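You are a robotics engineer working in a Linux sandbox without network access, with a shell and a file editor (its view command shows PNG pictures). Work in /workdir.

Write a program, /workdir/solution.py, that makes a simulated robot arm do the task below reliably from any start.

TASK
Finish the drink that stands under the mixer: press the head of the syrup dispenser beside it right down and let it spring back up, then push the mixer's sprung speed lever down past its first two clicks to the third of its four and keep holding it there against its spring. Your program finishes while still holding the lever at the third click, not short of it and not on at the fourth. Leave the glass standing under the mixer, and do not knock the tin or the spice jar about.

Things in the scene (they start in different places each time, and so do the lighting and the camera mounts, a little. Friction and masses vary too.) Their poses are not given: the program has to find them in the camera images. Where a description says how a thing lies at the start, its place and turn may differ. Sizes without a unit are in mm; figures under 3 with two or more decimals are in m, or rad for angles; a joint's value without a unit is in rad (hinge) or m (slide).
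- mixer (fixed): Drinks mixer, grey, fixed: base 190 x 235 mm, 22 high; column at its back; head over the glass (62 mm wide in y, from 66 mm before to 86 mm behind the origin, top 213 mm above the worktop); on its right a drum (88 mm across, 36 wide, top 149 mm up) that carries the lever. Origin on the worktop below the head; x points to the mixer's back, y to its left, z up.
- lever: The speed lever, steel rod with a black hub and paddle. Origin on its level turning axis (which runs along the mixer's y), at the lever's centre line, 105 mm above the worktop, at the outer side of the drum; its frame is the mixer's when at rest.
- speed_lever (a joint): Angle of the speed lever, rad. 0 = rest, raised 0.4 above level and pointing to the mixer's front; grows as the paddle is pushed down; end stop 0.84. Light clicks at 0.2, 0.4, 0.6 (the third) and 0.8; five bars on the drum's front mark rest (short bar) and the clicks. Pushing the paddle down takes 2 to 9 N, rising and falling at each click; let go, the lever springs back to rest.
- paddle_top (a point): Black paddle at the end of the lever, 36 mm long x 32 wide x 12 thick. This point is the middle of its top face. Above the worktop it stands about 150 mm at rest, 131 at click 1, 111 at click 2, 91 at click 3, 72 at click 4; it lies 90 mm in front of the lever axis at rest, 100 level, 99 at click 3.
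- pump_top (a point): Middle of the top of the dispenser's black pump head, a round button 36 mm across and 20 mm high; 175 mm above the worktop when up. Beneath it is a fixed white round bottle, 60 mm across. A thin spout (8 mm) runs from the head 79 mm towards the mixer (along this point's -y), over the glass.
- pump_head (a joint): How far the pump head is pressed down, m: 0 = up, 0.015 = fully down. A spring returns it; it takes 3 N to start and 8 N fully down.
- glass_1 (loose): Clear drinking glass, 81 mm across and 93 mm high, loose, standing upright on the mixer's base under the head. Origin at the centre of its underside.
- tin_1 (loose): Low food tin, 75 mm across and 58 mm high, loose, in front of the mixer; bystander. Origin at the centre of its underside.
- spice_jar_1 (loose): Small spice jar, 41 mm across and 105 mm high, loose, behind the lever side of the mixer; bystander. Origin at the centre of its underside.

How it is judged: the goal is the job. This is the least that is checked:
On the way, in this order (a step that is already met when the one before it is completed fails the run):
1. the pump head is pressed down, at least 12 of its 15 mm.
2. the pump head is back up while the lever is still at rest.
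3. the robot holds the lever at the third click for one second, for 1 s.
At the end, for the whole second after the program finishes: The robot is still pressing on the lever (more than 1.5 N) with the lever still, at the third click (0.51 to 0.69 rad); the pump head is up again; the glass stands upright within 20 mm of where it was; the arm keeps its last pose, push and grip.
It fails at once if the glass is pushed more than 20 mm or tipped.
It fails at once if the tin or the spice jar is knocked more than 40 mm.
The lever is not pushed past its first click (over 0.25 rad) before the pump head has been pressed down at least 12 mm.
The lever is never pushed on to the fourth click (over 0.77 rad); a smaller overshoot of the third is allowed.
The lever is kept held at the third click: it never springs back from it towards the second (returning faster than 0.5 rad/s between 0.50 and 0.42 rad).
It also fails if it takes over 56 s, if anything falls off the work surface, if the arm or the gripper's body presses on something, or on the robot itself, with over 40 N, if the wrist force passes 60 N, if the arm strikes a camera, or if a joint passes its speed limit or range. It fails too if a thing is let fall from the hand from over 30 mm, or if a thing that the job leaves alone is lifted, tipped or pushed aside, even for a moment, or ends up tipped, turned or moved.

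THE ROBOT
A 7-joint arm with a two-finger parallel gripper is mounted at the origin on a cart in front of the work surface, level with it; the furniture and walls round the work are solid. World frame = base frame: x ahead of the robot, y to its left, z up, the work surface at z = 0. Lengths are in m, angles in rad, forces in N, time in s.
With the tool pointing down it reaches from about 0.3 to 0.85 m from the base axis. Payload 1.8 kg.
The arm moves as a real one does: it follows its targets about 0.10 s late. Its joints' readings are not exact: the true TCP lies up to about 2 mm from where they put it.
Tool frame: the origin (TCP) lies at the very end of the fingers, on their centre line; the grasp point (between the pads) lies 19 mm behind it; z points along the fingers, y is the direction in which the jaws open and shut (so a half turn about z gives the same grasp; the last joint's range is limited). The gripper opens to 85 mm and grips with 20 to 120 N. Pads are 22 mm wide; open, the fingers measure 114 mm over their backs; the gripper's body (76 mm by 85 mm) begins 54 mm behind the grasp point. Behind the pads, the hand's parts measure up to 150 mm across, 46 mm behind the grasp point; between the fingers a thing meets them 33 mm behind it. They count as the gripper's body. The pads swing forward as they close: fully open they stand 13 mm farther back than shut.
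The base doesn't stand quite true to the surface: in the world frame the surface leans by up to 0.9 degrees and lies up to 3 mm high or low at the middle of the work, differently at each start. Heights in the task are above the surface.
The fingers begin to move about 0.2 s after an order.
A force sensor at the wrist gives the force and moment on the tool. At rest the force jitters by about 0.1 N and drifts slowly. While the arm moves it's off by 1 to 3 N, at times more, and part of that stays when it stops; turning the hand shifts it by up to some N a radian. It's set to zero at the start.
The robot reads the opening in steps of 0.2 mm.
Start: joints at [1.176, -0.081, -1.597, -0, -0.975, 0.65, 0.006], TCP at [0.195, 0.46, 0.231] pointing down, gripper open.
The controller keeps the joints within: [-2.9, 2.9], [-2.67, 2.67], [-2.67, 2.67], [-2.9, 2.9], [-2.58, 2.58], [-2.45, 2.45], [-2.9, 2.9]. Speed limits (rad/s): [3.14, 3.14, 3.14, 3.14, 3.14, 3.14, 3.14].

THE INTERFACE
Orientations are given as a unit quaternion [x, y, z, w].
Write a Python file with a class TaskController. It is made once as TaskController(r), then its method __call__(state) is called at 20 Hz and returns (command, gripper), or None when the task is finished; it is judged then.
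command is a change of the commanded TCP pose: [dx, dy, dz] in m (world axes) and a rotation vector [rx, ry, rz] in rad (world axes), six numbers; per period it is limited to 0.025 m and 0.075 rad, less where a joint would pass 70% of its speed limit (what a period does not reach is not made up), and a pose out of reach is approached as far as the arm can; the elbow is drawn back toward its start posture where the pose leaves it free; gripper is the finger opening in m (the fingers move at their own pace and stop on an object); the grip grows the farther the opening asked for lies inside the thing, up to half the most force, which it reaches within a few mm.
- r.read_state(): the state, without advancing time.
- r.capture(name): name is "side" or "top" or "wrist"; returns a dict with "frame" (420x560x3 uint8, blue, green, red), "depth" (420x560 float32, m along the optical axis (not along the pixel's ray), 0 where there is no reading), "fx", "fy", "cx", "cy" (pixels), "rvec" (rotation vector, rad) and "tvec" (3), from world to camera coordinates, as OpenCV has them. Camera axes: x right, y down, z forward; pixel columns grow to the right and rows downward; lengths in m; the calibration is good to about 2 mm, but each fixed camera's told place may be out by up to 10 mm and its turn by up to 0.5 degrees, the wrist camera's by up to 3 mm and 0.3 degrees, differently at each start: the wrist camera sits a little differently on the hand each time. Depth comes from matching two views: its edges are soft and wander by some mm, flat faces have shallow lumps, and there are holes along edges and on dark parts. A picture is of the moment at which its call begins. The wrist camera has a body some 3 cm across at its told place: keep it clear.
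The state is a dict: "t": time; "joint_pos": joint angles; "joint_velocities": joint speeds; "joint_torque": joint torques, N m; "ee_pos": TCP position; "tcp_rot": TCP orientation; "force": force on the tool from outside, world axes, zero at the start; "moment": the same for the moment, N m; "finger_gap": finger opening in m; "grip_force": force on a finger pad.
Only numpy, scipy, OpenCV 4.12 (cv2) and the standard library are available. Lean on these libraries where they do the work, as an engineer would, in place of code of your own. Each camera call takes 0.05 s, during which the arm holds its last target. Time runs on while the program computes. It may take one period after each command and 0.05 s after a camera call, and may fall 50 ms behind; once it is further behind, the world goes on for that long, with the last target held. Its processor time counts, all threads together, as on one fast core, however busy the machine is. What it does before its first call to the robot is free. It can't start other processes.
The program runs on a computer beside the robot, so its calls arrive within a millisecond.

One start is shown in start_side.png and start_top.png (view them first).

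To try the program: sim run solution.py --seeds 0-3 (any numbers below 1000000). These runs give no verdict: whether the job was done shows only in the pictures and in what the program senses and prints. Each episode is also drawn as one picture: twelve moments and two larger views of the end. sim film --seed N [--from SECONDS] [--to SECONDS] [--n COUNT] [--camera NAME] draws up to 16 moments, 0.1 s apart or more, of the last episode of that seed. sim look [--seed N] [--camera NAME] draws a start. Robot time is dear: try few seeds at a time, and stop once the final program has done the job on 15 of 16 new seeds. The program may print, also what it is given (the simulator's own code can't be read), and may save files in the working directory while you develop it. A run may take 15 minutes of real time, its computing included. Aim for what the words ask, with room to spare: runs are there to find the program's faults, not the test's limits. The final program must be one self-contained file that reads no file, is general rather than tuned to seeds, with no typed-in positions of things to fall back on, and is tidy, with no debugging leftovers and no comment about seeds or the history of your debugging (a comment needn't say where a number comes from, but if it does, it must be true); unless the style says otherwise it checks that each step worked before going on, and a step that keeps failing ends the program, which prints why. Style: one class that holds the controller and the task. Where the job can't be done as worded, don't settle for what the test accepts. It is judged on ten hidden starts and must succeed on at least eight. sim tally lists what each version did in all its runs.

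View /workdir/start_side.png

View /workdir/start_top.png

```bash
cd /workdir; ls -la; sim --help; sim run --help; sim look --help; sim film --help; nproc; python3 -c "import matplotlib; print('mpl')"
```

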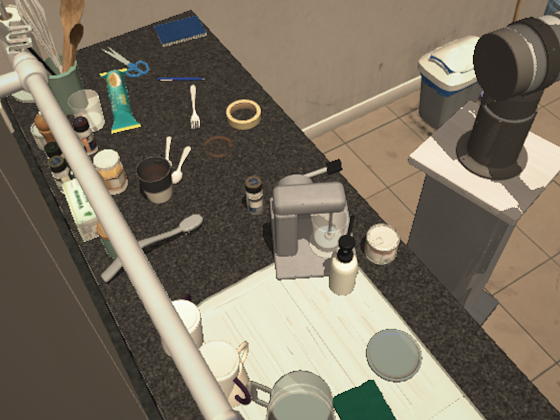

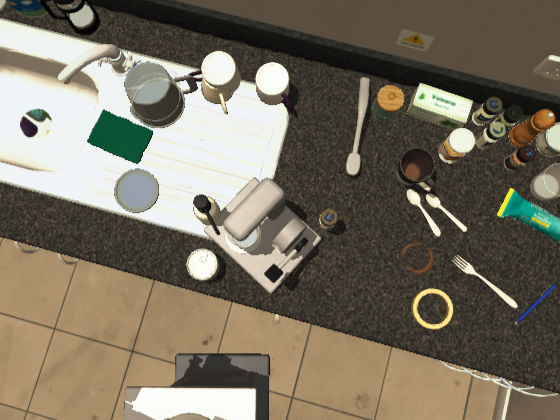

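```text
total 752
drwxr-xr-x  3 agent agent   4096 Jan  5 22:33 .
drwxr-xr-x 23 root  root    4096 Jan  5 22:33 ..
drwxr-xr-x  2 agent agent   4096 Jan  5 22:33 pics
-rw-r--r--  1 agent agent 347313 Jan  1  1970 start_side.png
-rw-r--r--  1 agent agent 405731 Jan  1  1970 start_top.png
usage: sim [-h] {run,look,film,tally} ...

positional arguments:
  {run,look,film,tally}

options:
  -h, --help            show this help message and exit
usage: sim run [-h] [--seeds SEEDS] [--film] program

positional arguments:
  program

options:
  -h, --help     show this help message and exit
  --seeds SEEDS
  --film
usage: sim look [-h] [--seed SEED] [--camera CAMERA]

options:
  -h, --help       show this help message and exit
  --seed SEED
  --camera CAMERA
usage: sim film [-h] [--seed SEED] [--from START] [--to STOP] [--n N]
                [--camera CAMERA]

options:
  -h, --help       show this help message and exit
  --seed SEED
  --from START
  --to STOP
  --n N
  --camera CAMERA
4
Traceback (most recent call last):
  File "<string>", line 1, in <module>
    import matplotlib; print('mpl')
    ^^^^^^^^^^^^^^^^^
ModuleNotFoundError: No module named 'matplotlib'
```

```bash
cd /workdir; for s in 1 2 3 4 5 6; do sim look --seed $s --camera top; sim look --seed $s --camera side; done; sim look --seed 1 --camera wrist; ls pics; sim tally
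```

```text
picture: /workdir/pics/look_1.png
picture: /workdir/pics/look_2.png
picture: /workdir/pics/look_3.png
picture: /workdir/pics/look_4.png
picture: /workdir/pics/look_5.png
picture: /workdir/pics/look_6.png
picture: /workdir/pics/look_7.png
picture: /workdir/pics/look_8.png
picture: /workdir/pics/look_9.png
picture: /workdir/pics/look_10.png
picture: /workdir/pics/look_11.png
picture: /workdir/pics/look_12.png
picture: /workdir/pics/look_13.png
look_1.png
look_10.png
look_11.png
look_12.png
look_13.png
look_2.png
look_3.png
look_4.png
look_5.png
look_6.png
look_7.png
look_8.png
look_9.png
no runs yet
```

```bash
cd /workdir; python3 -c "
import cv2,numpy as np
I=[cv2.imread(f'pics/look_{i}.png') for i in range(1,14)]
print([i.shape for i in I])
t=I[0:12:2];s=I[1:12:2]
cv2.imwrite('m_top.png',np.vstack([np.hstack(t[:3]),np.hstack(t[3:])]))
cv2.imwrite('m_side.png',np.vstack([np.hstack(s[:3]),np.hstack(s[3:])]))
"
```

View /workdir/m_top.png

View /workdir/m_side.png

View /workdir/pics/look_13.png

```text
[(420, 560, 3), (420, 560, 3), (420, 560, 3), (420, 560, 3), (420, 560, 3), (420, 560, 3), (420, 560, 3), (420, 560, 3), (420, 560, 3), (420, 560, 3), (420, 560, 3), (420, 560, 3), (420, 560, 3)]
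```

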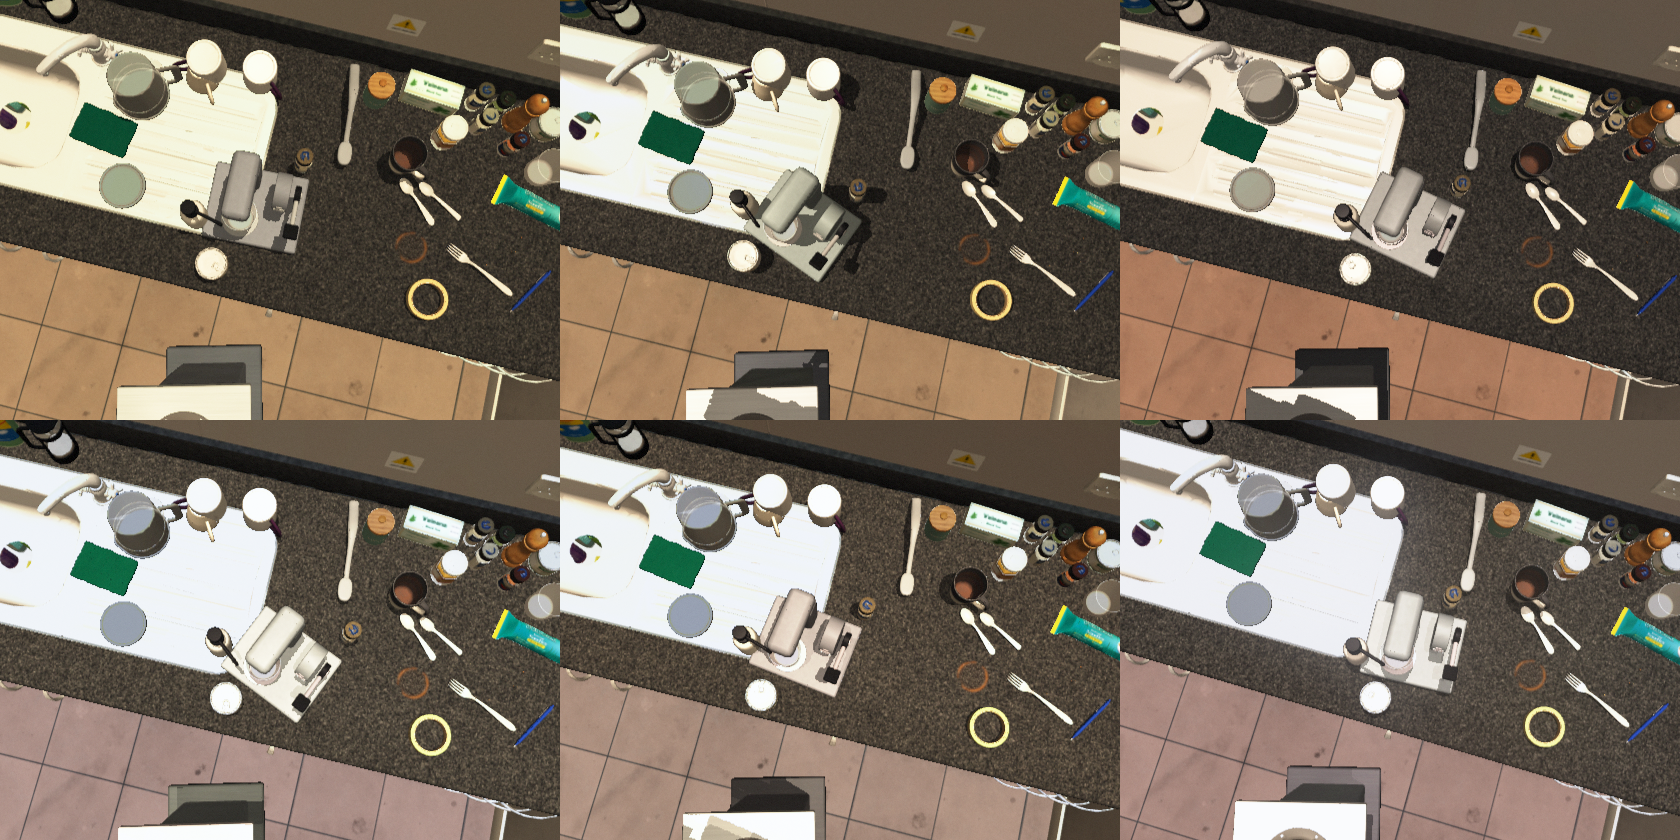

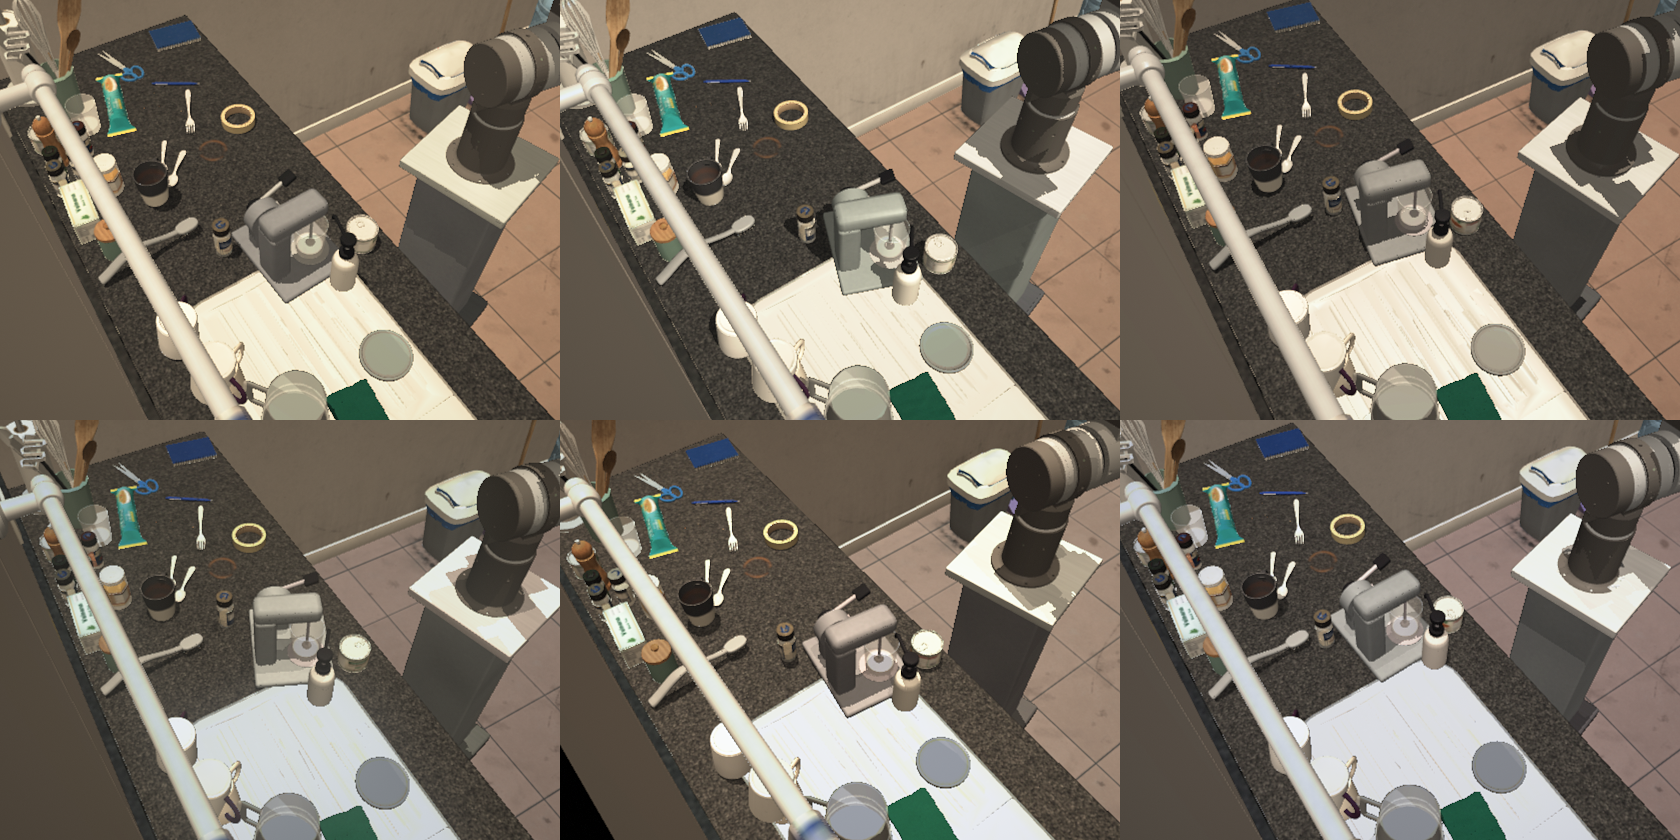

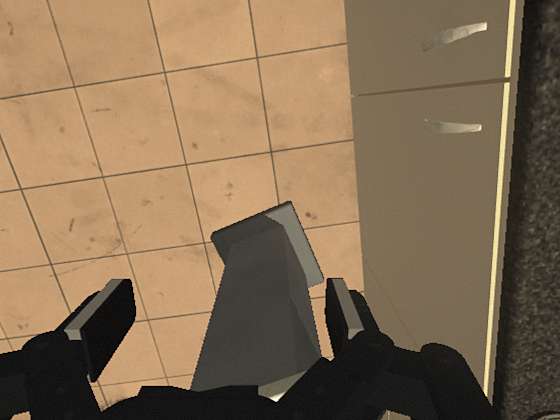

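```bash
cd /workdir; mkdir -p data; cat > probe0.py <<'E'
import numpy as np, pickle, time, cv2
class TaskController:
    def __init__(s,r): s.r=r
    def __call__(s,st):
        d={n:s.r.capture(n) for n in('top','side','wrist')}
        d['st']=st
        print(st)
        for n in('top','side','wrist'):
            c=d[n];R=cv2.Rodrigues(np.array(c['rvec'],float))[0]
            print(n,c['fx'],c['fy'],c['cx'],c['cy'],-R.T@np.ravel(c['tvec']),R.round(3))
        pickle.dump(d,open('/workdir/data/p0_%d.pkl'%int(d['top']['frame'].sum()%100000),'wb'))
        return None
E
sim run probe0.py --seeds 1-2; ls data
```

```text
seed 1: ran (1.45 s)
  peaks (forces smoothed over 0.04 s; joint_speed as a share of its limit): {'wrist_N': 0.14, 'joint_speed': 0.0}
  printed:
    {'t': 0.0, 'joint_pos': array([ 1.17625888e+00, -7.56273179e-02, -1.59726533e+00,  1.34657695e-03,
           -9.77469361e-01,  6.50523241e-01,  6.19973887e-03]), 'joint_velocities': array([-0.00127464, -0.00010836,  0.00339305,  0.00298452,  0.00048374,
            0.00252983,  0.00121016]), 'joint_torque': array([-4.40115419e-01, -3.37233547e+01,  4.69112119e+01, -1.77527881e+00,
            2.27059243e+00, -1.05394234e-02,  3.68203081e-03]), 'ee_pos': array([0.19390451, 0.45917243, 0.22821802]), 'tcp_rot': array([ 0.83366907,  0.55224928, -0.00371152,  0.00168189]), 'force': array([0., 0., 0.]), 'moment': array([ 0.00234117, -0.0053565 ,  0.00158477]), 'grip_force': 0.0, 'finger_gap': 0.085412}
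    top 574.7470378367481 574.7470378367481 269.5714204718953 208.8210849063145 [ 0.38289542 -0.19396771  1.41682695] [[-0.019 -1.     0.002]
     [-0.992  0.018 -0.128]
     [ 0.127 -0.005 -0.992]]
    side 588.4114128438396 588.4114128438396 279.1412956331934 209.14177077497413 [1.18833284 0.34671483 1.17470607] [[-0.677  0.736  0.003]
     [ 0.574  0.53  -0.624]
     [-0.46  -0.421 -0.781]]
    wrist 330.0062680316124 330.0062680316124 273.8421800802296 213.18024155972262 [0.24183948 0.52606074 0.37028531] [[ 0.921 -0.39  -0.001]
     [-0.369 -0.873  0.318]
     [-0.125 -0.292 -0.948]]
seed 2: ran (1.45 s)
  peaks (forces smoothed over 0.04 s; joint_speed as a share of its limit): {'wrist_N': 0.86, 'joint_speed': 0.01}
  printed:
    {'t': 0.0, 'joint_pos': array([ 1.17615531e+00, -7.56731381e-02, -1.60903302e+00,  1.30270867e-03,
           -9.77189954e-01,  6.50312165e-01,  6.20066429e-03]), 'joint_velocities': array([ 8.76577433e-04,  2.10229417e-02, -3.09968349e-02,  2.40421655e-03,
           -9.37831946e-03,  8.66875837e-03,  8.98922443e-05]), 'joint_torque': array([ 4.79156208e-02, -3.42567023e+01,  3.68950027e+01, -1.72709912e+00,
            2.11063574e+00,  7.38901079e-02, -5.76043425e-04]), 'ee_pos': array([0.19216415, 0.45480955, 0.22213644]), 'tcp_rot': array([ 0.83366881,  0.55218028, -0.00836202,  0.00482949]), 'force': array([0., 0., 0.]), 'moment': array([ 0.00058962,  0.00307607, -0.00167534]), 'grip_force': 0.0, 'finger_gap': 0.085412}
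    top 574.7470378367481 574.7470378367481 269.5714204718953 208.8210849063145 [ 0.35127269 -0.21962947  1.44656692] [[-0.03  -0.999 -0.019]
     [-0.986  0.032 -0.163]
     [ 0.164  0.014 -0.986]]
    side 588.4114128438396 588.4114128438396 279.1412956331934 209.14177077497413 [1.17675059 0.33085527 1.18526385] [[-0.66   0.751 -0.006]
     [ 0.607  0.528 -0.594]
     [-0.443 -0.396 -0.804]]
    wrist 330.0062680316124 330.0062680316124 273.8421800802296 213.18024155972262 [0.24071009 0.52308372 0.36305044] [[ 0.921 -0.39  -0.001]
     [-0.368 -0.87   0.329]
     [-0.129 -0.303 -0.944]]
2 run
p0_40257.pkl
p0_50266.pkl
```

```bash
cd /workdir; cat > viz.py <<'E'
import numpy as np,cv2,pickle,glob
def cloud(c):
    d=c['depth'];v,u=np.mgrid[:d.shape[0],:d.shape[1]]
    P=np.stack([(u-c['cx'])/c['fx']*d,(v-c['cy'])/c['fy']*d,d],-1)
    R=cv2.Rodrigues(np.array(c['rvec'],float))[0]
    return (P-np.ravel(c['tvec']))@R, d>0
def hmap(c,lo=0,hi=.25):
    P,ok=cloud(c)
    im=cv2.applyColorMap((np.clip((P[...,2]-lo)/(hi-lo),0,1)*255).astype(np.uint8),cv2.COLORMAP_TURBO);im[~ok]=0
    return im
E
python3 -c "
from viz import *
rows=[]
for f in sorted(glob.glob('data/p0*')):
    d=pickle.load(open(f,'rb'))
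    rows.append(np.hstack([d['top']['frame'],hmap(d['top']),hmap(d['side'],0,1)]))
    P,ok=cloud(d['top']);m=ok&(abs(P[...,2]-.21)<.02)
    n,l=cv2.connectedComponents(m.astype(np.uint8))
    for i in range(1,n):
        if (l==i).sum()>80: print((l==i).sum(),P[l==i].mean(0),cv2.minAreaRect((P[l==i][:,:2]*1000).astype(np.float32)))
    P,ok=cloud(d['side']);print(P[200,100],P[380,200],P[90,10],P[70,30])
    from scipy.spatial.transform import Rotation as Ro
    st=d['st'];R=Ro.from_quat(st['tcp_rot']).as_matrix();c=d['wrist'];Rc=cv2.Rodrigues(np.array(c['rvec'],float))[0]
    print(R.round(3),R.T@(-Rc.T@np.ravel(c['tvec'])-st['ee_pos']),(Rc@R).round(3))
cv2.imwrite('v.png',np.vstack(rows))
"
```

View /workdir/v.png

```text
2281 [ 0.93269832 -0.57804964  0.21009992] ((937.2147216796875, -567.3375244140625), (584.793701171875, 19.212438583374023), 73.68811798095703)
1726 [ 0.59034067 -0.13962382  0.21043896] ((592.0867919921875, -139.3411865234375), (59.43375015258789, 147.46914672851562), 77.29730224609375)
[1.05004578 0.00339098 0.76876145] [1.10250409 0.19170415 0.76693652] [ 1.02433213 -0.18487966  0.77141302] [ 0.99422051 -0.19162236  0.77633382]
[[ 0.39   0.921 -0.004]
 [ 0.921 -0.39  -0.007]
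 [-0.008 -0.001 -1.   ]] [ 0.07914124  0.01786564 -0.14273193] [[ 0.     1.     0.   ]
 [-0.951  0.    -0.31 ]
 [-0.31  -0.     0.951]]
2507 [ 0.95974362 -0.53220327  0.20991822] ((964.162353515625, -520.6607666015625), (729.7088623046875, 20.111709594726562), 73.84430694580078)
1755 [ 0.57968017 -0.1185139   0.21825283] ((582.1817016601562, -117.66563415527344), (64.25857543945312, 153.43109130859375), 54.606815338134766)
[1.04559189 0.00136474 0.7719712 ] [ 0.98646132 -0.03534669  0.14383359] [ 1.01680413 -0.18131714  0.77280794] [ 0.98618639 -0.18917302  0.77509423]
[[ 0.39   0.921 -0.009]
 [ 0.921 -0.39  -0.017]
 [-0.019 -0.001 -1.   ]] [ 0.07907184  0.01789518 -0.1424859 ] [[ 0.     1.     0.   ]
 [-0.95   0.    -0.311]
 [-0.311 -0.     0.95 ]]
```

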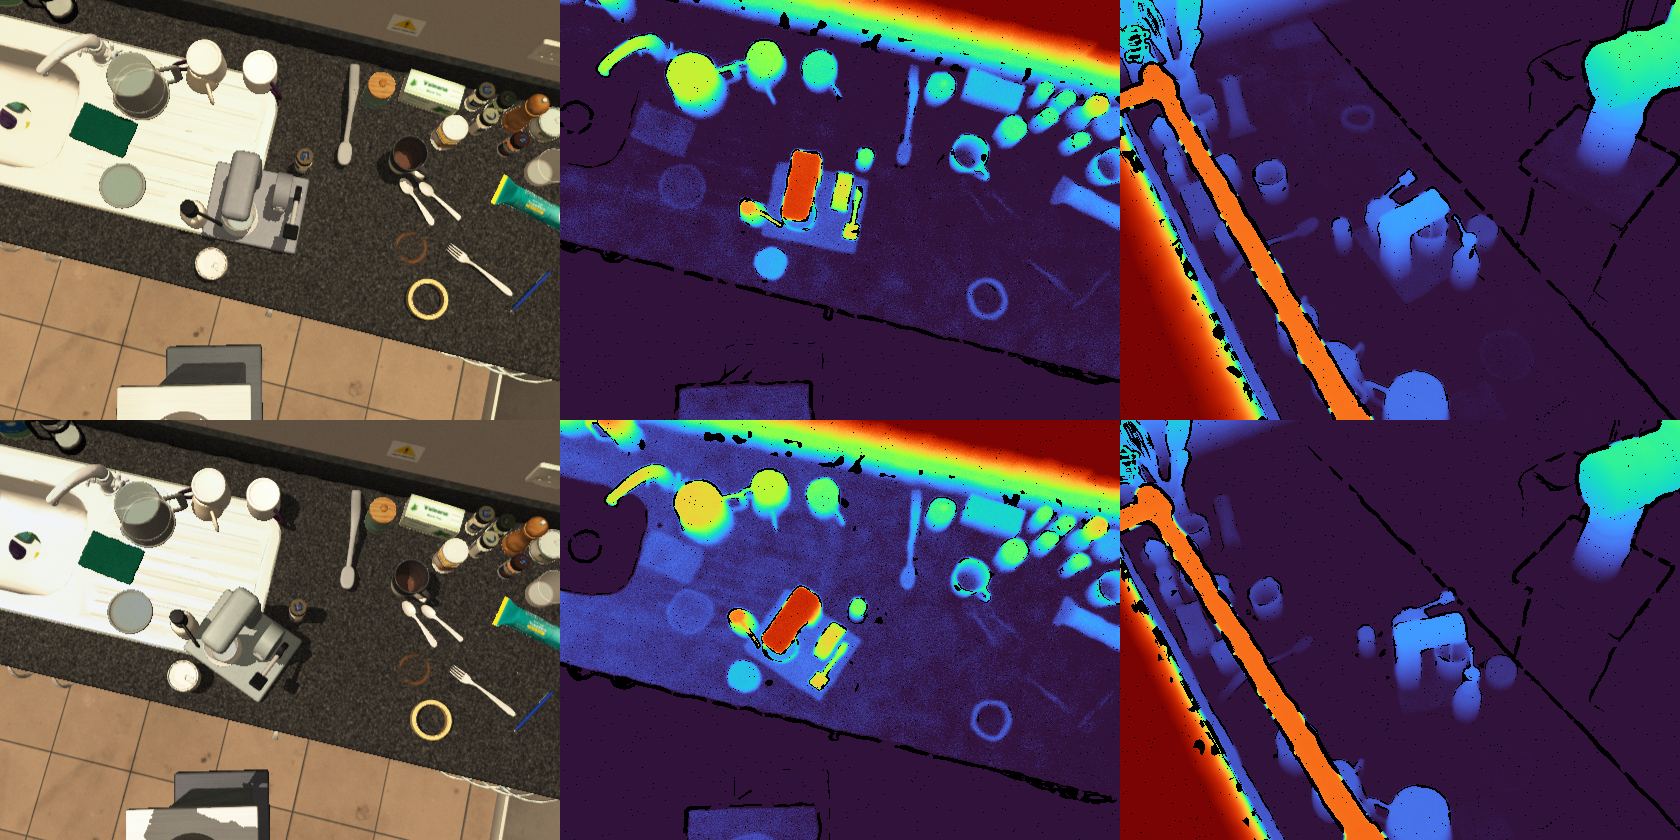

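```bash
cd /workdir; cat > probe1.py <<'E'
import numpy as np, pickle, cv2
from scipy.spatial.transform import Rotation as Ro
def cloud(c):
    d=c['depth'];v,u=np.mgrid[:d.shape[0],:d.shape[1]]
    P=np.stack([(u-c['cx'])/c['fx']*d,(v-c['cy'])/c['fy']*d,d],-1)
    R=cv2.Rodrigues(np.array(c['rvec'],float))[0]
    return (P-np.ravel(c['tvec']))@R, d>0
def mixer(c):
    P,ok=cloud(c);m=ok&(abs(P[...,2]-.213)<.022)
    n,l=cv2.connectedComponents(m.astype(np.uint8))
    for i in range(1,n):
        q=P[l==i]
        if len(q)<800: continue
        w,V=np.linalg.eigh(np.cov(q[:,:2].T))
        if abs(np.sqrt(12*w[1])-.15)<.03:
            x=V[:,1]*np.sign(V[0,1]);R=Ro.from_euler('z',np.arctan2(x[1],x[0])).as_matrix()
            return q.mean(0)-R@[.01,0,.211],R
class TaskController:
    def __init__(s,r): s.r=r;s.g=s.run();s.log=[];s.caps=[]
    def __call__(s,st):
        s.st=st
        o=next(s.g,None)
        s.log.append((st,s.p.copy()))
        if o is None: pickle.dump((s.log,s.caps),open('/workdir/data/p1_%d.pkl'%int(s.caps[0][1]['frame'].sum()%100000),'wb'))
        return o
    def cap(s,n):
        c=s.r.capture(n);s.caps.append((s.st,c));return c
    def move(s,p,R,T,hold=10):
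        p0=s.p.copy();rv=(R*s.R.inv()).as_rotvec();n=int(T*20);a=0
        for i in range(1,n+1+hold):
            u=min(i/n,1);b=u**3*(10-15*u+6*u*u)
            s.p=p0+(p-p0)*b
            yield np.r_[(p-p0),rv]*(b-a),0.
            a=b
        s.R=R
    def run(s):
        s.p=s.st['ee_pos'].copy();s.R=Ro.from_quat(s.st['tcp_rot'])
        o,R=mixer(s.cap('top'))
        T=Ro.from_matrix(R@np.diag([1,-1,-1]))
        yield from s.move(s.p+[0.1,0,.1],s.R,1,0)
        yield from s.move(o+R@[-.06,.12,.29],T,3);s.cap('wrist')
        yield from s.move(o+R@[-.06,.12,.23],T,1);s.cap('wrist')
        yield from s.move(o+R@[-.06,.12,.29],T,1,0)
        yield from s.move(o+R@[-.06,0,.29],T,1);s.cap('wrist')
        yield from s.move(o+R@[-.08,-.125,.29],T,1);s.cap('wrist')
        yield from s.move(o+R@[-.08,-.125,.21],T,1);s.cap('wrist');s.cap('side')
E
python3 -c "
from viz import *
import probe1
rows=[]
for f in sorted(glob.glob('data/p0*')):
    d=pickle.load(open(f,'rb'));o,R=probe1.mixer(d['top']);print(o,R[:,0])
    P,ok=cloud(d['top']);L=(P-o)@R
    m=ok&(L[...,2]>.135)&(np.hypot(L[...,0],L[...,1])<.25)
    n,l=cv2.connectedComponents(m.astype(np.uint8))
    for i in range(1,n):
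        q=L[l==i]
        if len(q)>30: print(len(q),np.percentile(q,[1,50,99],axis=0).T.round(3).tolist())
"; sim run probe1.py --seeds 3-4
```

```text
[ 5.80634920e-01 -1.37344729e-01 -5.04000523e-04] [ 0.97434849 -0.22504448 -0.        ]
1900 [[-0.061, 0.011, 0.085], [-0.029, -0.0, 0.033], [0.152, 0.212, 0.219]]
353 [[-0.001, 0.029, 0.063], [-0.102, -0.087, -0.072], [0.135, 0.145, 0.154]]
252 [[-0.076, -0.06, -0.041], [0.037, 0.101, 0.124], [0.136, 0.168, 0.181]]
153 [[-0.073, -0.057, -0.025], [-0.136, -0.124, -0.112], [0.136, 0.149, 0.158]]
[ 0.57174876 -0.11229836  0.00740126] [ 0.78830613 -0.61528323 -0.        ]
1917 [[-0.064, 0.014, 0.085], [-0.029, -0.001, 0.038], [0.145, 0.212, 0.22]]
262 [[-0.068, -0.055, -0.034], [0.068, 0.104, 0.129], [0.136, 0.172, 0.184]]
368 [[-0.0, 0.031, 0.064], [-0.101, -0.086, -0.069], [0.135, 0.144, 0.152]]
147 [[-0.072, -0.058, -0.042], [-0.136, -0.123, -0.11], [0.136, 0.148, 0.157]]
seed 3: ran (13.15 s)
  peaks (forces smoothed over 0.04 s; joint_speed as a share of its limit): {'wrist_N': 1.88, 'joint_speed': 0.26}
seed 4: ran (13.15 s)
  peaks (forces smoothed over 0.04 s; joint_speed as a share of its limit): {'wrist_N': 1.15, 'joint_speed': 0.25}
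seed 3 drawn, picture: /workdir/pics/film_4_3.png
seed 4 drawn, picture: /workdir/pics/film_4_4.png
2 run
```

```bash
cd /workdir; python3 -c "
from viz import *
np.set_printoptions(precision=4,suppress=True,linewidth=150)
rows=[]
for f in sorted(glob.glob('data/p1*')):
    log,caps=pickle.load(open(f,'rb'))
    w=[caps[i][1] for i in (1,2,4,5)]
    rows+=[np.hstack([c['frame'] for c in w]),np.hstack([hmap(c) for c in w])]
    for st,p in log[::6]: print(round(st['t'],2),p,st['ee_pos']-p,st['force'].round(2),st['joint_pos'].round(2),st['finger_gap'],round(st['grip_force'],1))
cv2.imwrite('v.png',np.vstack(rows))
"
```

View /workdir/v.png

View /workdir/pics/film_4_3.png

```text
0.0 [0.1941 0.4592 0.2283] [-0.0001  0.     -0.0001] [0. 0. 0.] [ 1.18 -0.08 -1.6   0.   -0.98  0.65  0.01] 0.085412 0.0
0.35 [0.2175 0.4592 0.2517] [-0.0178  0.0009 -0.0146] [-1.22 -0.46 -0.55] [ 1.17 -0.07 -1.58  0.   -0.98  0.66 -0.01] 0.073187 0.0
0.65 [0.2704 0.4592 0.3047] [-0.0251  0.0017 -0.0212] [ 0.12 -0.38  0.29] [ 1.09 -0.03 -1.45  0.   -0.98  0.74 -0.08] 0.028199000000000002 0.0
0.95 [0.2938 0.4592 0.3281] [-0.0046  0.0015 -0.0014] [ 1.09  0.04 -0.55] [ 1.02  0.03 -1.3   0.   -0.97  0.83 -0.15] 0.0 0.0
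1.25 [0.2954 0.4564 0.328 ] [-0.0011  0.0039  0.0033] [0.09 0.28 0.16] [ 1.01  0.04 -1.29  0.   -0.97  0.85 -0.16] 0.0 0.0
1.55 [0.3068 0.4344 0.3261] [-0.0049  0.017   0.0049] [-0.03  0.47 -0.53] [ 0.99  0.03 -1.3   0.   -0.97  0.84 -0.15] 0.0 0.0
1.85 [0.3335 0.3827 0.3217] [-0.0129  0.0293  0.006 ] [ 0.93  1.69 -0.2 ] [ 0.92 -0.03 -1.36 -0.   -0.99  0.82 -0.09] 0.0 0.0
2.15 [0.3747 0.3031 0.3149] [-0.0193  0.0418  0.0076] [-1.3   2.81  0.45] [ 0.78 -0.11 -1.44 -0.   -1.02  0.78  0.01] 0.0 0.0
2.45 [0.4248 0.2061 0.3067] [-0.0228  0.0485  0.0087] [0.28 0.36 1.02] [ 0.57 -0.16 -1.5  -0.   -1.04  0.76  0.11] 0.0 0.0
2.75 [0.4764 0.1064 0.2982] [-0.0255  0.0466  0.0102] [-0.68  0.53  2.24] [ 0.34 -0.16 -1.52 -0.   -1.04  0.74  0.22] 0.0 0.0
3.05 [0.5213 0.0196 0.2908] [-0.0226  0.0391  0.0056] [ 0.01  0.28 -2.57] [ 0.13 -0.09 -1.48 -0.   -1.    0.75  0.34] 0.0 0.0
3.35 [ 0.5532 -0.0421  0.2856] [-0.0163  0.026   0.0038] [2.16 2.11 0.72] [-0.02  0.01 -1.4  -0.01 -0.96  0.77  0.45] 0.0 0.0
3.65 [ 0.5695 -0.0736  0.2829] [-0.0068  0.012   0.0031] [-0.04  1.71 -2.06] [-0.1   0.09 -1.33 -0.01 -0.93  0.79  0.52] 0.0 0.0
3.95 [ 0.5732 -0.0807  0.2823] [-0.      0.0027  0.0029] [-0.06  0.97 -0.26] [-0.13  0.12 -1.3  -0.01 -0.91  0.8   0.56] 0.0 0.0
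4.25 [ 0.5732 -0.0808  0.2823] [0.001  0.0014 0.0033] [0.51 1.16 0.05] [-0.13  0.12 -1.3  -0.01 -0.91  0.8   0.56] 0.0 0.0
4.55 [ 0.5732 -0.0808  0.2822] [0.0011 0.0012 0.0031] [ 0.54  1.39 -0.23] [-0.13  0.13 -1.3  -0.01 -0.91  0.8   0.56] 0.0 0.0
4.9 [ 0.5732 -0.0808  0.2682] [0.0025 0.0009 0.0169] [0.95 1.24 0.49] [-0.13  0.12 -1.3  -0.01 -0.91  0.8   0.56] 0.0 0.0
5.2 [ 0.5732 -0.0808  0.2364] [0.0011 0.0011 0.0181] [ 0.37  0.96 -0.91] [-0.13  0.13 -1.35 -0.01 -0.9   0.76  0.56] 0.0 0.0
5.5 [ 0.5732 -0.0808  0.2224] [0.0006 0.0012 0.0057] [ 0.56  1.05 -0.52] [-0.13  0.14 -1.4  -0.01 -0.88  0.72  0.56] 0.0 0.0
5.8 [ 0.5732 -0.0808  0.2223] [0.0014 0.0011 0.0033] [0.49 1.07 0.02] [-0.13  0.14 -1.4  -0.01 -0.88  0.72  0.56] 0.0 0.0
6.1 [ 0.5732 -0.0808  0.2224] [0.0014 0.001  0.0033] [ 0.33  1.6  -0.21] [-0.13  0.14 -1.4  -0.01 -0.88  0.72  0.56] 0.0 0.0
6.45 [ 0.5732 -0.0808  0.2364] [ 0.0009  0.0011 -0.0107] [ 0.67  0.94 -0.95] [-0.13  0.14 -1.4  -0.01 -0.88  0.72  0.56] 0.0 0.0
6.75 [ 0.5732 -0.0808  0.2682] [ 0.0013  0.0011 -0.0141] [-0.5   1.48  0.14] [-0.13  0.13 -1.35 -0.01 -0.9   0.76  0.56] 0.0 0.0
7.05 [ 0.5732 -0.0808  0.2822] [0.0017 0.001  0.0001] [0.49 1.31 0.7 ] [-0.13  0.13 -1.3  -0.01 -0.91  0.8   0.56] 0.0 0.0
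7.35 [ 0.5653 -0.0904  0.2823] [0.0082 0.0096 0.0032] [ 1.02  1.42 -0.47] [-0.13  0.12 -1.3  -0.01 -0.91  0.8   0.56] 0.0 0.0
7.65 [ 0.528  -0.1358  0.2823] [0.0208 0.0248 0.0044] [0.75 3.45 0.58] [-0.19  0.07 -1.35 -0.01 -0.93  0.78  0.5 ] 0.0 0.0
7.95 [ 0.4991 -0.171   0.2823] [0.0102 0.0117 0.0054] [-0.45  2.77 -0.18] [-0.29 -0.01 -1.42 -0.01 -0.96  0.76  0.4 ] 0.0 0.0
8.25 [ 0.497  -0.1735  0.2823] [0.001  0.0005 0.0033] [0.79 1.22 0.14] [-0.32 -0.02 -1.44 -0.01 -0.97  0.75  0.36] 0.0 0.0
8.55 [ 0.497  -0.1735  0.2823] [0.0012 0.001  0.0034] [ 0.45  1.31 -0.14] [-0.32 -0.02 -1.44 -0.   -0.97  0.75  0.36] 0.0 0.0
8.9 [ 0.4872 -0.1822  0.2823] [0.0101 0.0094 0.0025] [1.55 2.32 0.01] [-0.33 -0.02 -1.44 -0.   -0.97  0.75  0.36] 0.0 0.0
9.2 [ 0.4408 -0.2233  0.2823] [0.0257 0.023  0.0032] [-0.09  2.17  1.3 ] [-0.4  -0.08 -1.49 -0.   -0.99  0.73  0.29] 0.0 0.0
9.5 [ 0.4048 -0.2552  0.2823] [0.0126 0.0113 0.0041] [ 0.09  0.26 -0.2 ] [-0.52 -0.15 -1.55 -0.   -1.02  0.71  0.17] 0.0 0.0
9.8 [ 0.4023 -0.2574  0.2823] [0.0012 0.0012 0.0032] [ 0.55  0.71 -0.06] [-0.56 -0.16 -1.56 -0.   -1.03  0.71  0.13] 0.0 0.0
10.1 [ 0.4023 -0.2574  0.2823] [0.0013 0.0012 0.0034] [ 0.63  1.31 -0.08] [-0.56 -0.16 -1.56 -0.   -1.03  0.71  0.13] 0.0 0.0
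10.45 [ 0.4023 -0.2574  0.274 ] [0.0014 0.0011 0.0111] [0.19 1.04 0.35] [-0.56 -0.16 -1.56 -0.   -1.03  0.7   0.13] 0.0 0.0
10.75 [ 0.4023 -0.2574  0.2348] [0.0004 0.0017 0.0246] [ 0.58 -0.33 -0.73] [-0.56 -0.16 -1.61 -0.   -1.02  0.67  0.13] 0.0 0.0
11.05 [ 0.4023 -0.2574  0.2044] [0.0003 0.0018 0.0125] [-0.13  2.41  0.26] [-0.56 -0.15 -1.68 -0.   -0.99  0.61  0.13] 0.0 0.0
11.35 [ 0.4023 -0.2574  0.2023] [0.0013 0.0012 0.0034] [ 0.    1.02 -0.21] [-0.56 -0.14 -1.7  -0.   -0.98  0.59  0.13] 0.0 0.0
11.65 [ 0.4023 -0.2574  0.2023] [0.0014 0.0011 0.0033] [ 0.55  1.06 -0.23] [-0.56 -0.14 -1.7  -0.   -0.98  0.59  0.13] 0.0 0.0
0.0 [0.1924 0.4548 0.2223] [-0.0001  0.     -0.0001] [0. 0. 0.] [ 1.18 -0.08 -1.61  0.   -0.98  0.65  0.01] 0.085412 0.0
0.35 [0.2158 0.4548 0.2457] [-0.0173  0.0021 -0.0132] [-1.4  -0.21 -1.98] [ 1.17 -0.07 -1.59  0.   -0.98  0.66 -0.01] 0.073187 0.0
0.65 [0.2687 0.4548 0.2986] [-0.0241  0.0047 -0.0174] [0.37 0.28 0.13] [ 1.09 -0.03 -1.45  0.   -0.98  0.74 -0.08] 0.028199000000000002 0.0
0.95 [0.2921 0.4548 0.322 ] [-0.0036  0.0047  0.0023] [ 0.61  0.01 -0.08] [ 1.02  0.03 -1.31  0.   -0.97  0.83 -0.15] 0.0 0.0
1.25 [0.2936 0.452  0.322 ] [0.0003 0.0078 0.0082] [-0.24  0.06 -0.38] [ 1.01  0.04 -1.29  0.   -0.97  0.85 -0.16] 0.0 0.0
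1.55 [0.3043 0.4299 0.3208] [-0.0025  0.0217  0.0114] [ 0.38 -0.51 -0.35] [ 0.99  0.03 -1.3  -0.   -0.97  0.84 -0.15] 0.0 0.0
1.85 [0.3296 0.3781 0.3179] [-0.0104  0.0338  0.0113] [-0.65 -1.59  0.  ] [ 0.92 -0.03 -1.36 -0.   -0.99  0.82 -0.1 ] 0.0 0.0
2.15 [0.3685 0.2984 0.3134] [-0.0164  0.0463  0.0126] [-1.47  0.48  0.65] [ 0.78 -0.11 -1.44 -0.   -1.02  0.78 -0.04] 0.0 0.0
2.45 [0.4159 0.2011 0.308 ] [-0.0198  0.0531  0.0135] [-1.19 -1.17  0.92] [ 0.58 -0.18 -1.51 -0.   -1.05  0.76  0.03] 0.0 0.0
2.75 [0.4645 0.1012 0.3024] [-0.0219  0.0515  0.0148] [ 1.19 -0.57  0.72] [ 0.34 -0.19 -1.52 -0.01 -1.05  0.74  0.1 ] 0.0 0.0
3.05 [0.5069 0.0142 0.2976] [-0.0196  0.0438  0.0107] [-0.65 -2.15 -0.67] [ 0.13 -0.13 -1.49 -0.01 -1.02  0.75  0.17] 0.0 0.0
3.35 [ 0.5371 -0.0477  0.2941] [-0.0138  0.0307  0.0094] [-0.26 -1.78 -1.32] [-0.02 -0.04 -1.42 -0.01 -0.98  0.77  0.25] 0.0 0.0
3.65 [ 0.5524 -0.0792  0.2923] [-0.0049  0.0165  0.009 ] [ 0.72 -1.48  0.14] [-0.1   0.04 -1.35 -0.01 -0.95  0.79  0.3 ] 0.0 0.0
3.95 [ 0.5559 -0.0863  0.2919] [0.0017 0.0071 0.009 ] [ 0.29 -0.54 -0.38] [-0.13  0.07 -1.33 -0.01 -0.93  0.8   0.33] 0.0 0.0
4.25 [ 0.5559 -0.0864  0.2919] [0.0027 0.0059 0.0093] [-0.37 -0.12 -0.4 ] [-0.13  0.07 -1.32 -0.01 -0.93  0.8   0.33] 0.0 0.0
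4.55 [ 0.5559 -0.0864  0.2919] [0.0028 0.0056 0.0092] [-0.42 -0.49 -0.2 ] [-0.13  0.07 -1.32 -0.01 -0.93  0.8   0.33] 0.0 0.0
4.9 [ 0.5559 -0.0864  0.2778] [0.0041 0.0053 0.023 ] [-0.81 -0.12  0.01] [-0.13  0.07 -1.32 -0.01 -0.93  0.8   0.33] 0.0 0.0
5.2 [ 0.5559 -0.0864  0.2461] [0.003  0.0055 0.0245] [-0.59 -0.98 -0.64] [-0.13  0.07 -1.38 -0.01 -0.92  0.75  0.33] 0.0 0.0
5.5 [ 0.5559 -0.0864  0.232 ] [0.0024 0.0056 0.0119] [-0.37 -0.79 -1.23] [-0.13  0.08 -1.43 -0.01 -0.91  0.71  0.33] 0.0 0.0
5.8 [ 0.5559 -0.0864  0.2319] [0.0031 0.0055 0.0094] [ 0.16 -0.54 -0.52] [-0.13  0.08 -1.43 -0.01 -0.91  0.71  0.33] 0.0 0.0
6.1 [ 0.5559 -0.0864  0.232 ] [0.0031 0.0055 0.0094] [-0.01 -0.54 -0.46] [-0.13  0.08 -1.43 -0.01 -0.91  0.71  0.33] 0.0 0.0
6.45 [ 0.5559 -0.0864  0.2461] [ 0.0026  0.0056 -0.0046] [ 0.13 -0.68 -0.8 ] [-0.13  0.08 -1.43 -0.01 -0.91  0.71  0.33] 0.0 0.0
6.75 [ 0.5559 -0.0864  0.2778] [ 0.0029  0.0055 -0.0085] [ 0.83  0.51 -0.15] [-0.13  0.08 -1.38 -0.01 -0.92  0.75  0.33] 0.0 0.0
7.05 [ 0.5559 -0.0864  0.2919] [0.0034 0.0054 0.0062] [ 0.36 -0.48  0.07] [-0.13  0.07 -1.33 -0.01 -0.93  0.79  0.33] 0.0 0.0
7.35 [ 0.5504 -0.0975  0.2919] [0.0077 0.0154 0.009 ] [-0.39 -0.07 -0.95] [-0.14  0.07 -1.32 -0.01 -0.93  0.8   0.33] 0.0 0.0
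7.65 [ 0.5242 -0.15    0.2919] [0.0167 0.0327 0.0109] [-0.84 -0.83 -0.41] [-0.2   0.04 -1.35 -0.01 -0.94  0.79  0.26] 0.0 0.0
7.95 [ 0.5038 -0.1909  0.2919] [0.009  0.0171 0.0116] [-1.09 -0.66  0.51] [-0.31  0.   -1.38 -0.01 -0.96  0.78  0.15] 0.0 0.0
8.25 [ 0.5024 -0.1937  0.2919] [0.0027 0.0052 0.0096] [-0.24 -0.33 -0.88] [-0.35 -0.   -1.39 -0.   -0.96  0.77  0.11] 0.0 0.0
8.55 [ 0.5024 -0.1937  0.2919] [0.0027 0.0054 0.0094] [-0.13 -0.88 -0.78] [-0.35 -0.   -1.39 -0.   -0.96  0.77  0.11] 0.0 0.0
8.9 [ 0.4947 -0.2044  0.2919] [0.01   0.0156 0.0089] [ 0.63 -0.21 -0.95] [-0.35 -0.   -1.39 -0.   -0.96  0.77  0.11] 0.0 0.0
9.2 [ 0.4586 -0.2548  0.2919] [0.0221 0.0324 0.0093] [ 0.37 -0.19 -0.07] [-0.43 -0.03 -1.41 -0.   -0.97  0.76  0.03] 0.0 0.0
9.5 [ 0.4306 -0.2939  0.2919] [0.0118 0.0182 0.0096] [ 0.39 -2.57  0.96] [-0.55 -0.05 -1.44 -0.   -0.98  0.76 -0.09] 0.0 0.0
9.8 [ 0.4287 -0.2967  0.2919] [0.0028 0.0057 0.0093] [-0.23 -0.62 -0.26] [-0.59 -0.05 -1.44  0.   -0.98  0.76 -0.13] 0.0 0.0
10.1 [ 0.4287 -0.2967  0.2919] [0.0029 0.0057 0.0093] [ 0.27 -0.3  -0.43] [-0.59 -0.05 -1.44  0.   -0.98  0.76 -0.13] 0.0 0.0
10.45 [ 0.4287 -0.2967  0.2837] [0.0032 0.0055 0.017 ] [-0.64 -0.6  -0.11] [-0.59 -0.05 -1.44  0.   -0.98  0.75 -0.13] 0.0 0.0
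10.75 [ 0.4287 -0.2967  0.2445] [0.002  0.0063 0.0298] [ 0.43  0.24 -1.35] [-0.59 -0.05 -1.49  0.   -0.97  0.71 -0.13] 0.0 0.0
11.05 [ 0.4287 -0.2967  0.2141] [0.0022 0.0063 0.0194] [-0.5  -0.23 -0.5 ] [-0.59 -0.05 -1.56  0.   -0.95  0.66 -0.13] 0.0 0.0
11.35 [ 0.4287 -0.2967  0.2119] [0.0031 0.0056 0.0096] [-0.24 -0.27 -0.55] [-0.59 -0.04 -1.58  0.   -0.94  0.64 -0.13] 0.0 0.0
11.65 [ 0.4287 -0.2967  0.2119] [0.0032 0.0056 0.0096] [-0.26 -0.58 -0.67] [-0.59 -0.04 -1.58  0.   -0.94  0.64 -0.13] 0.0 0.0
```

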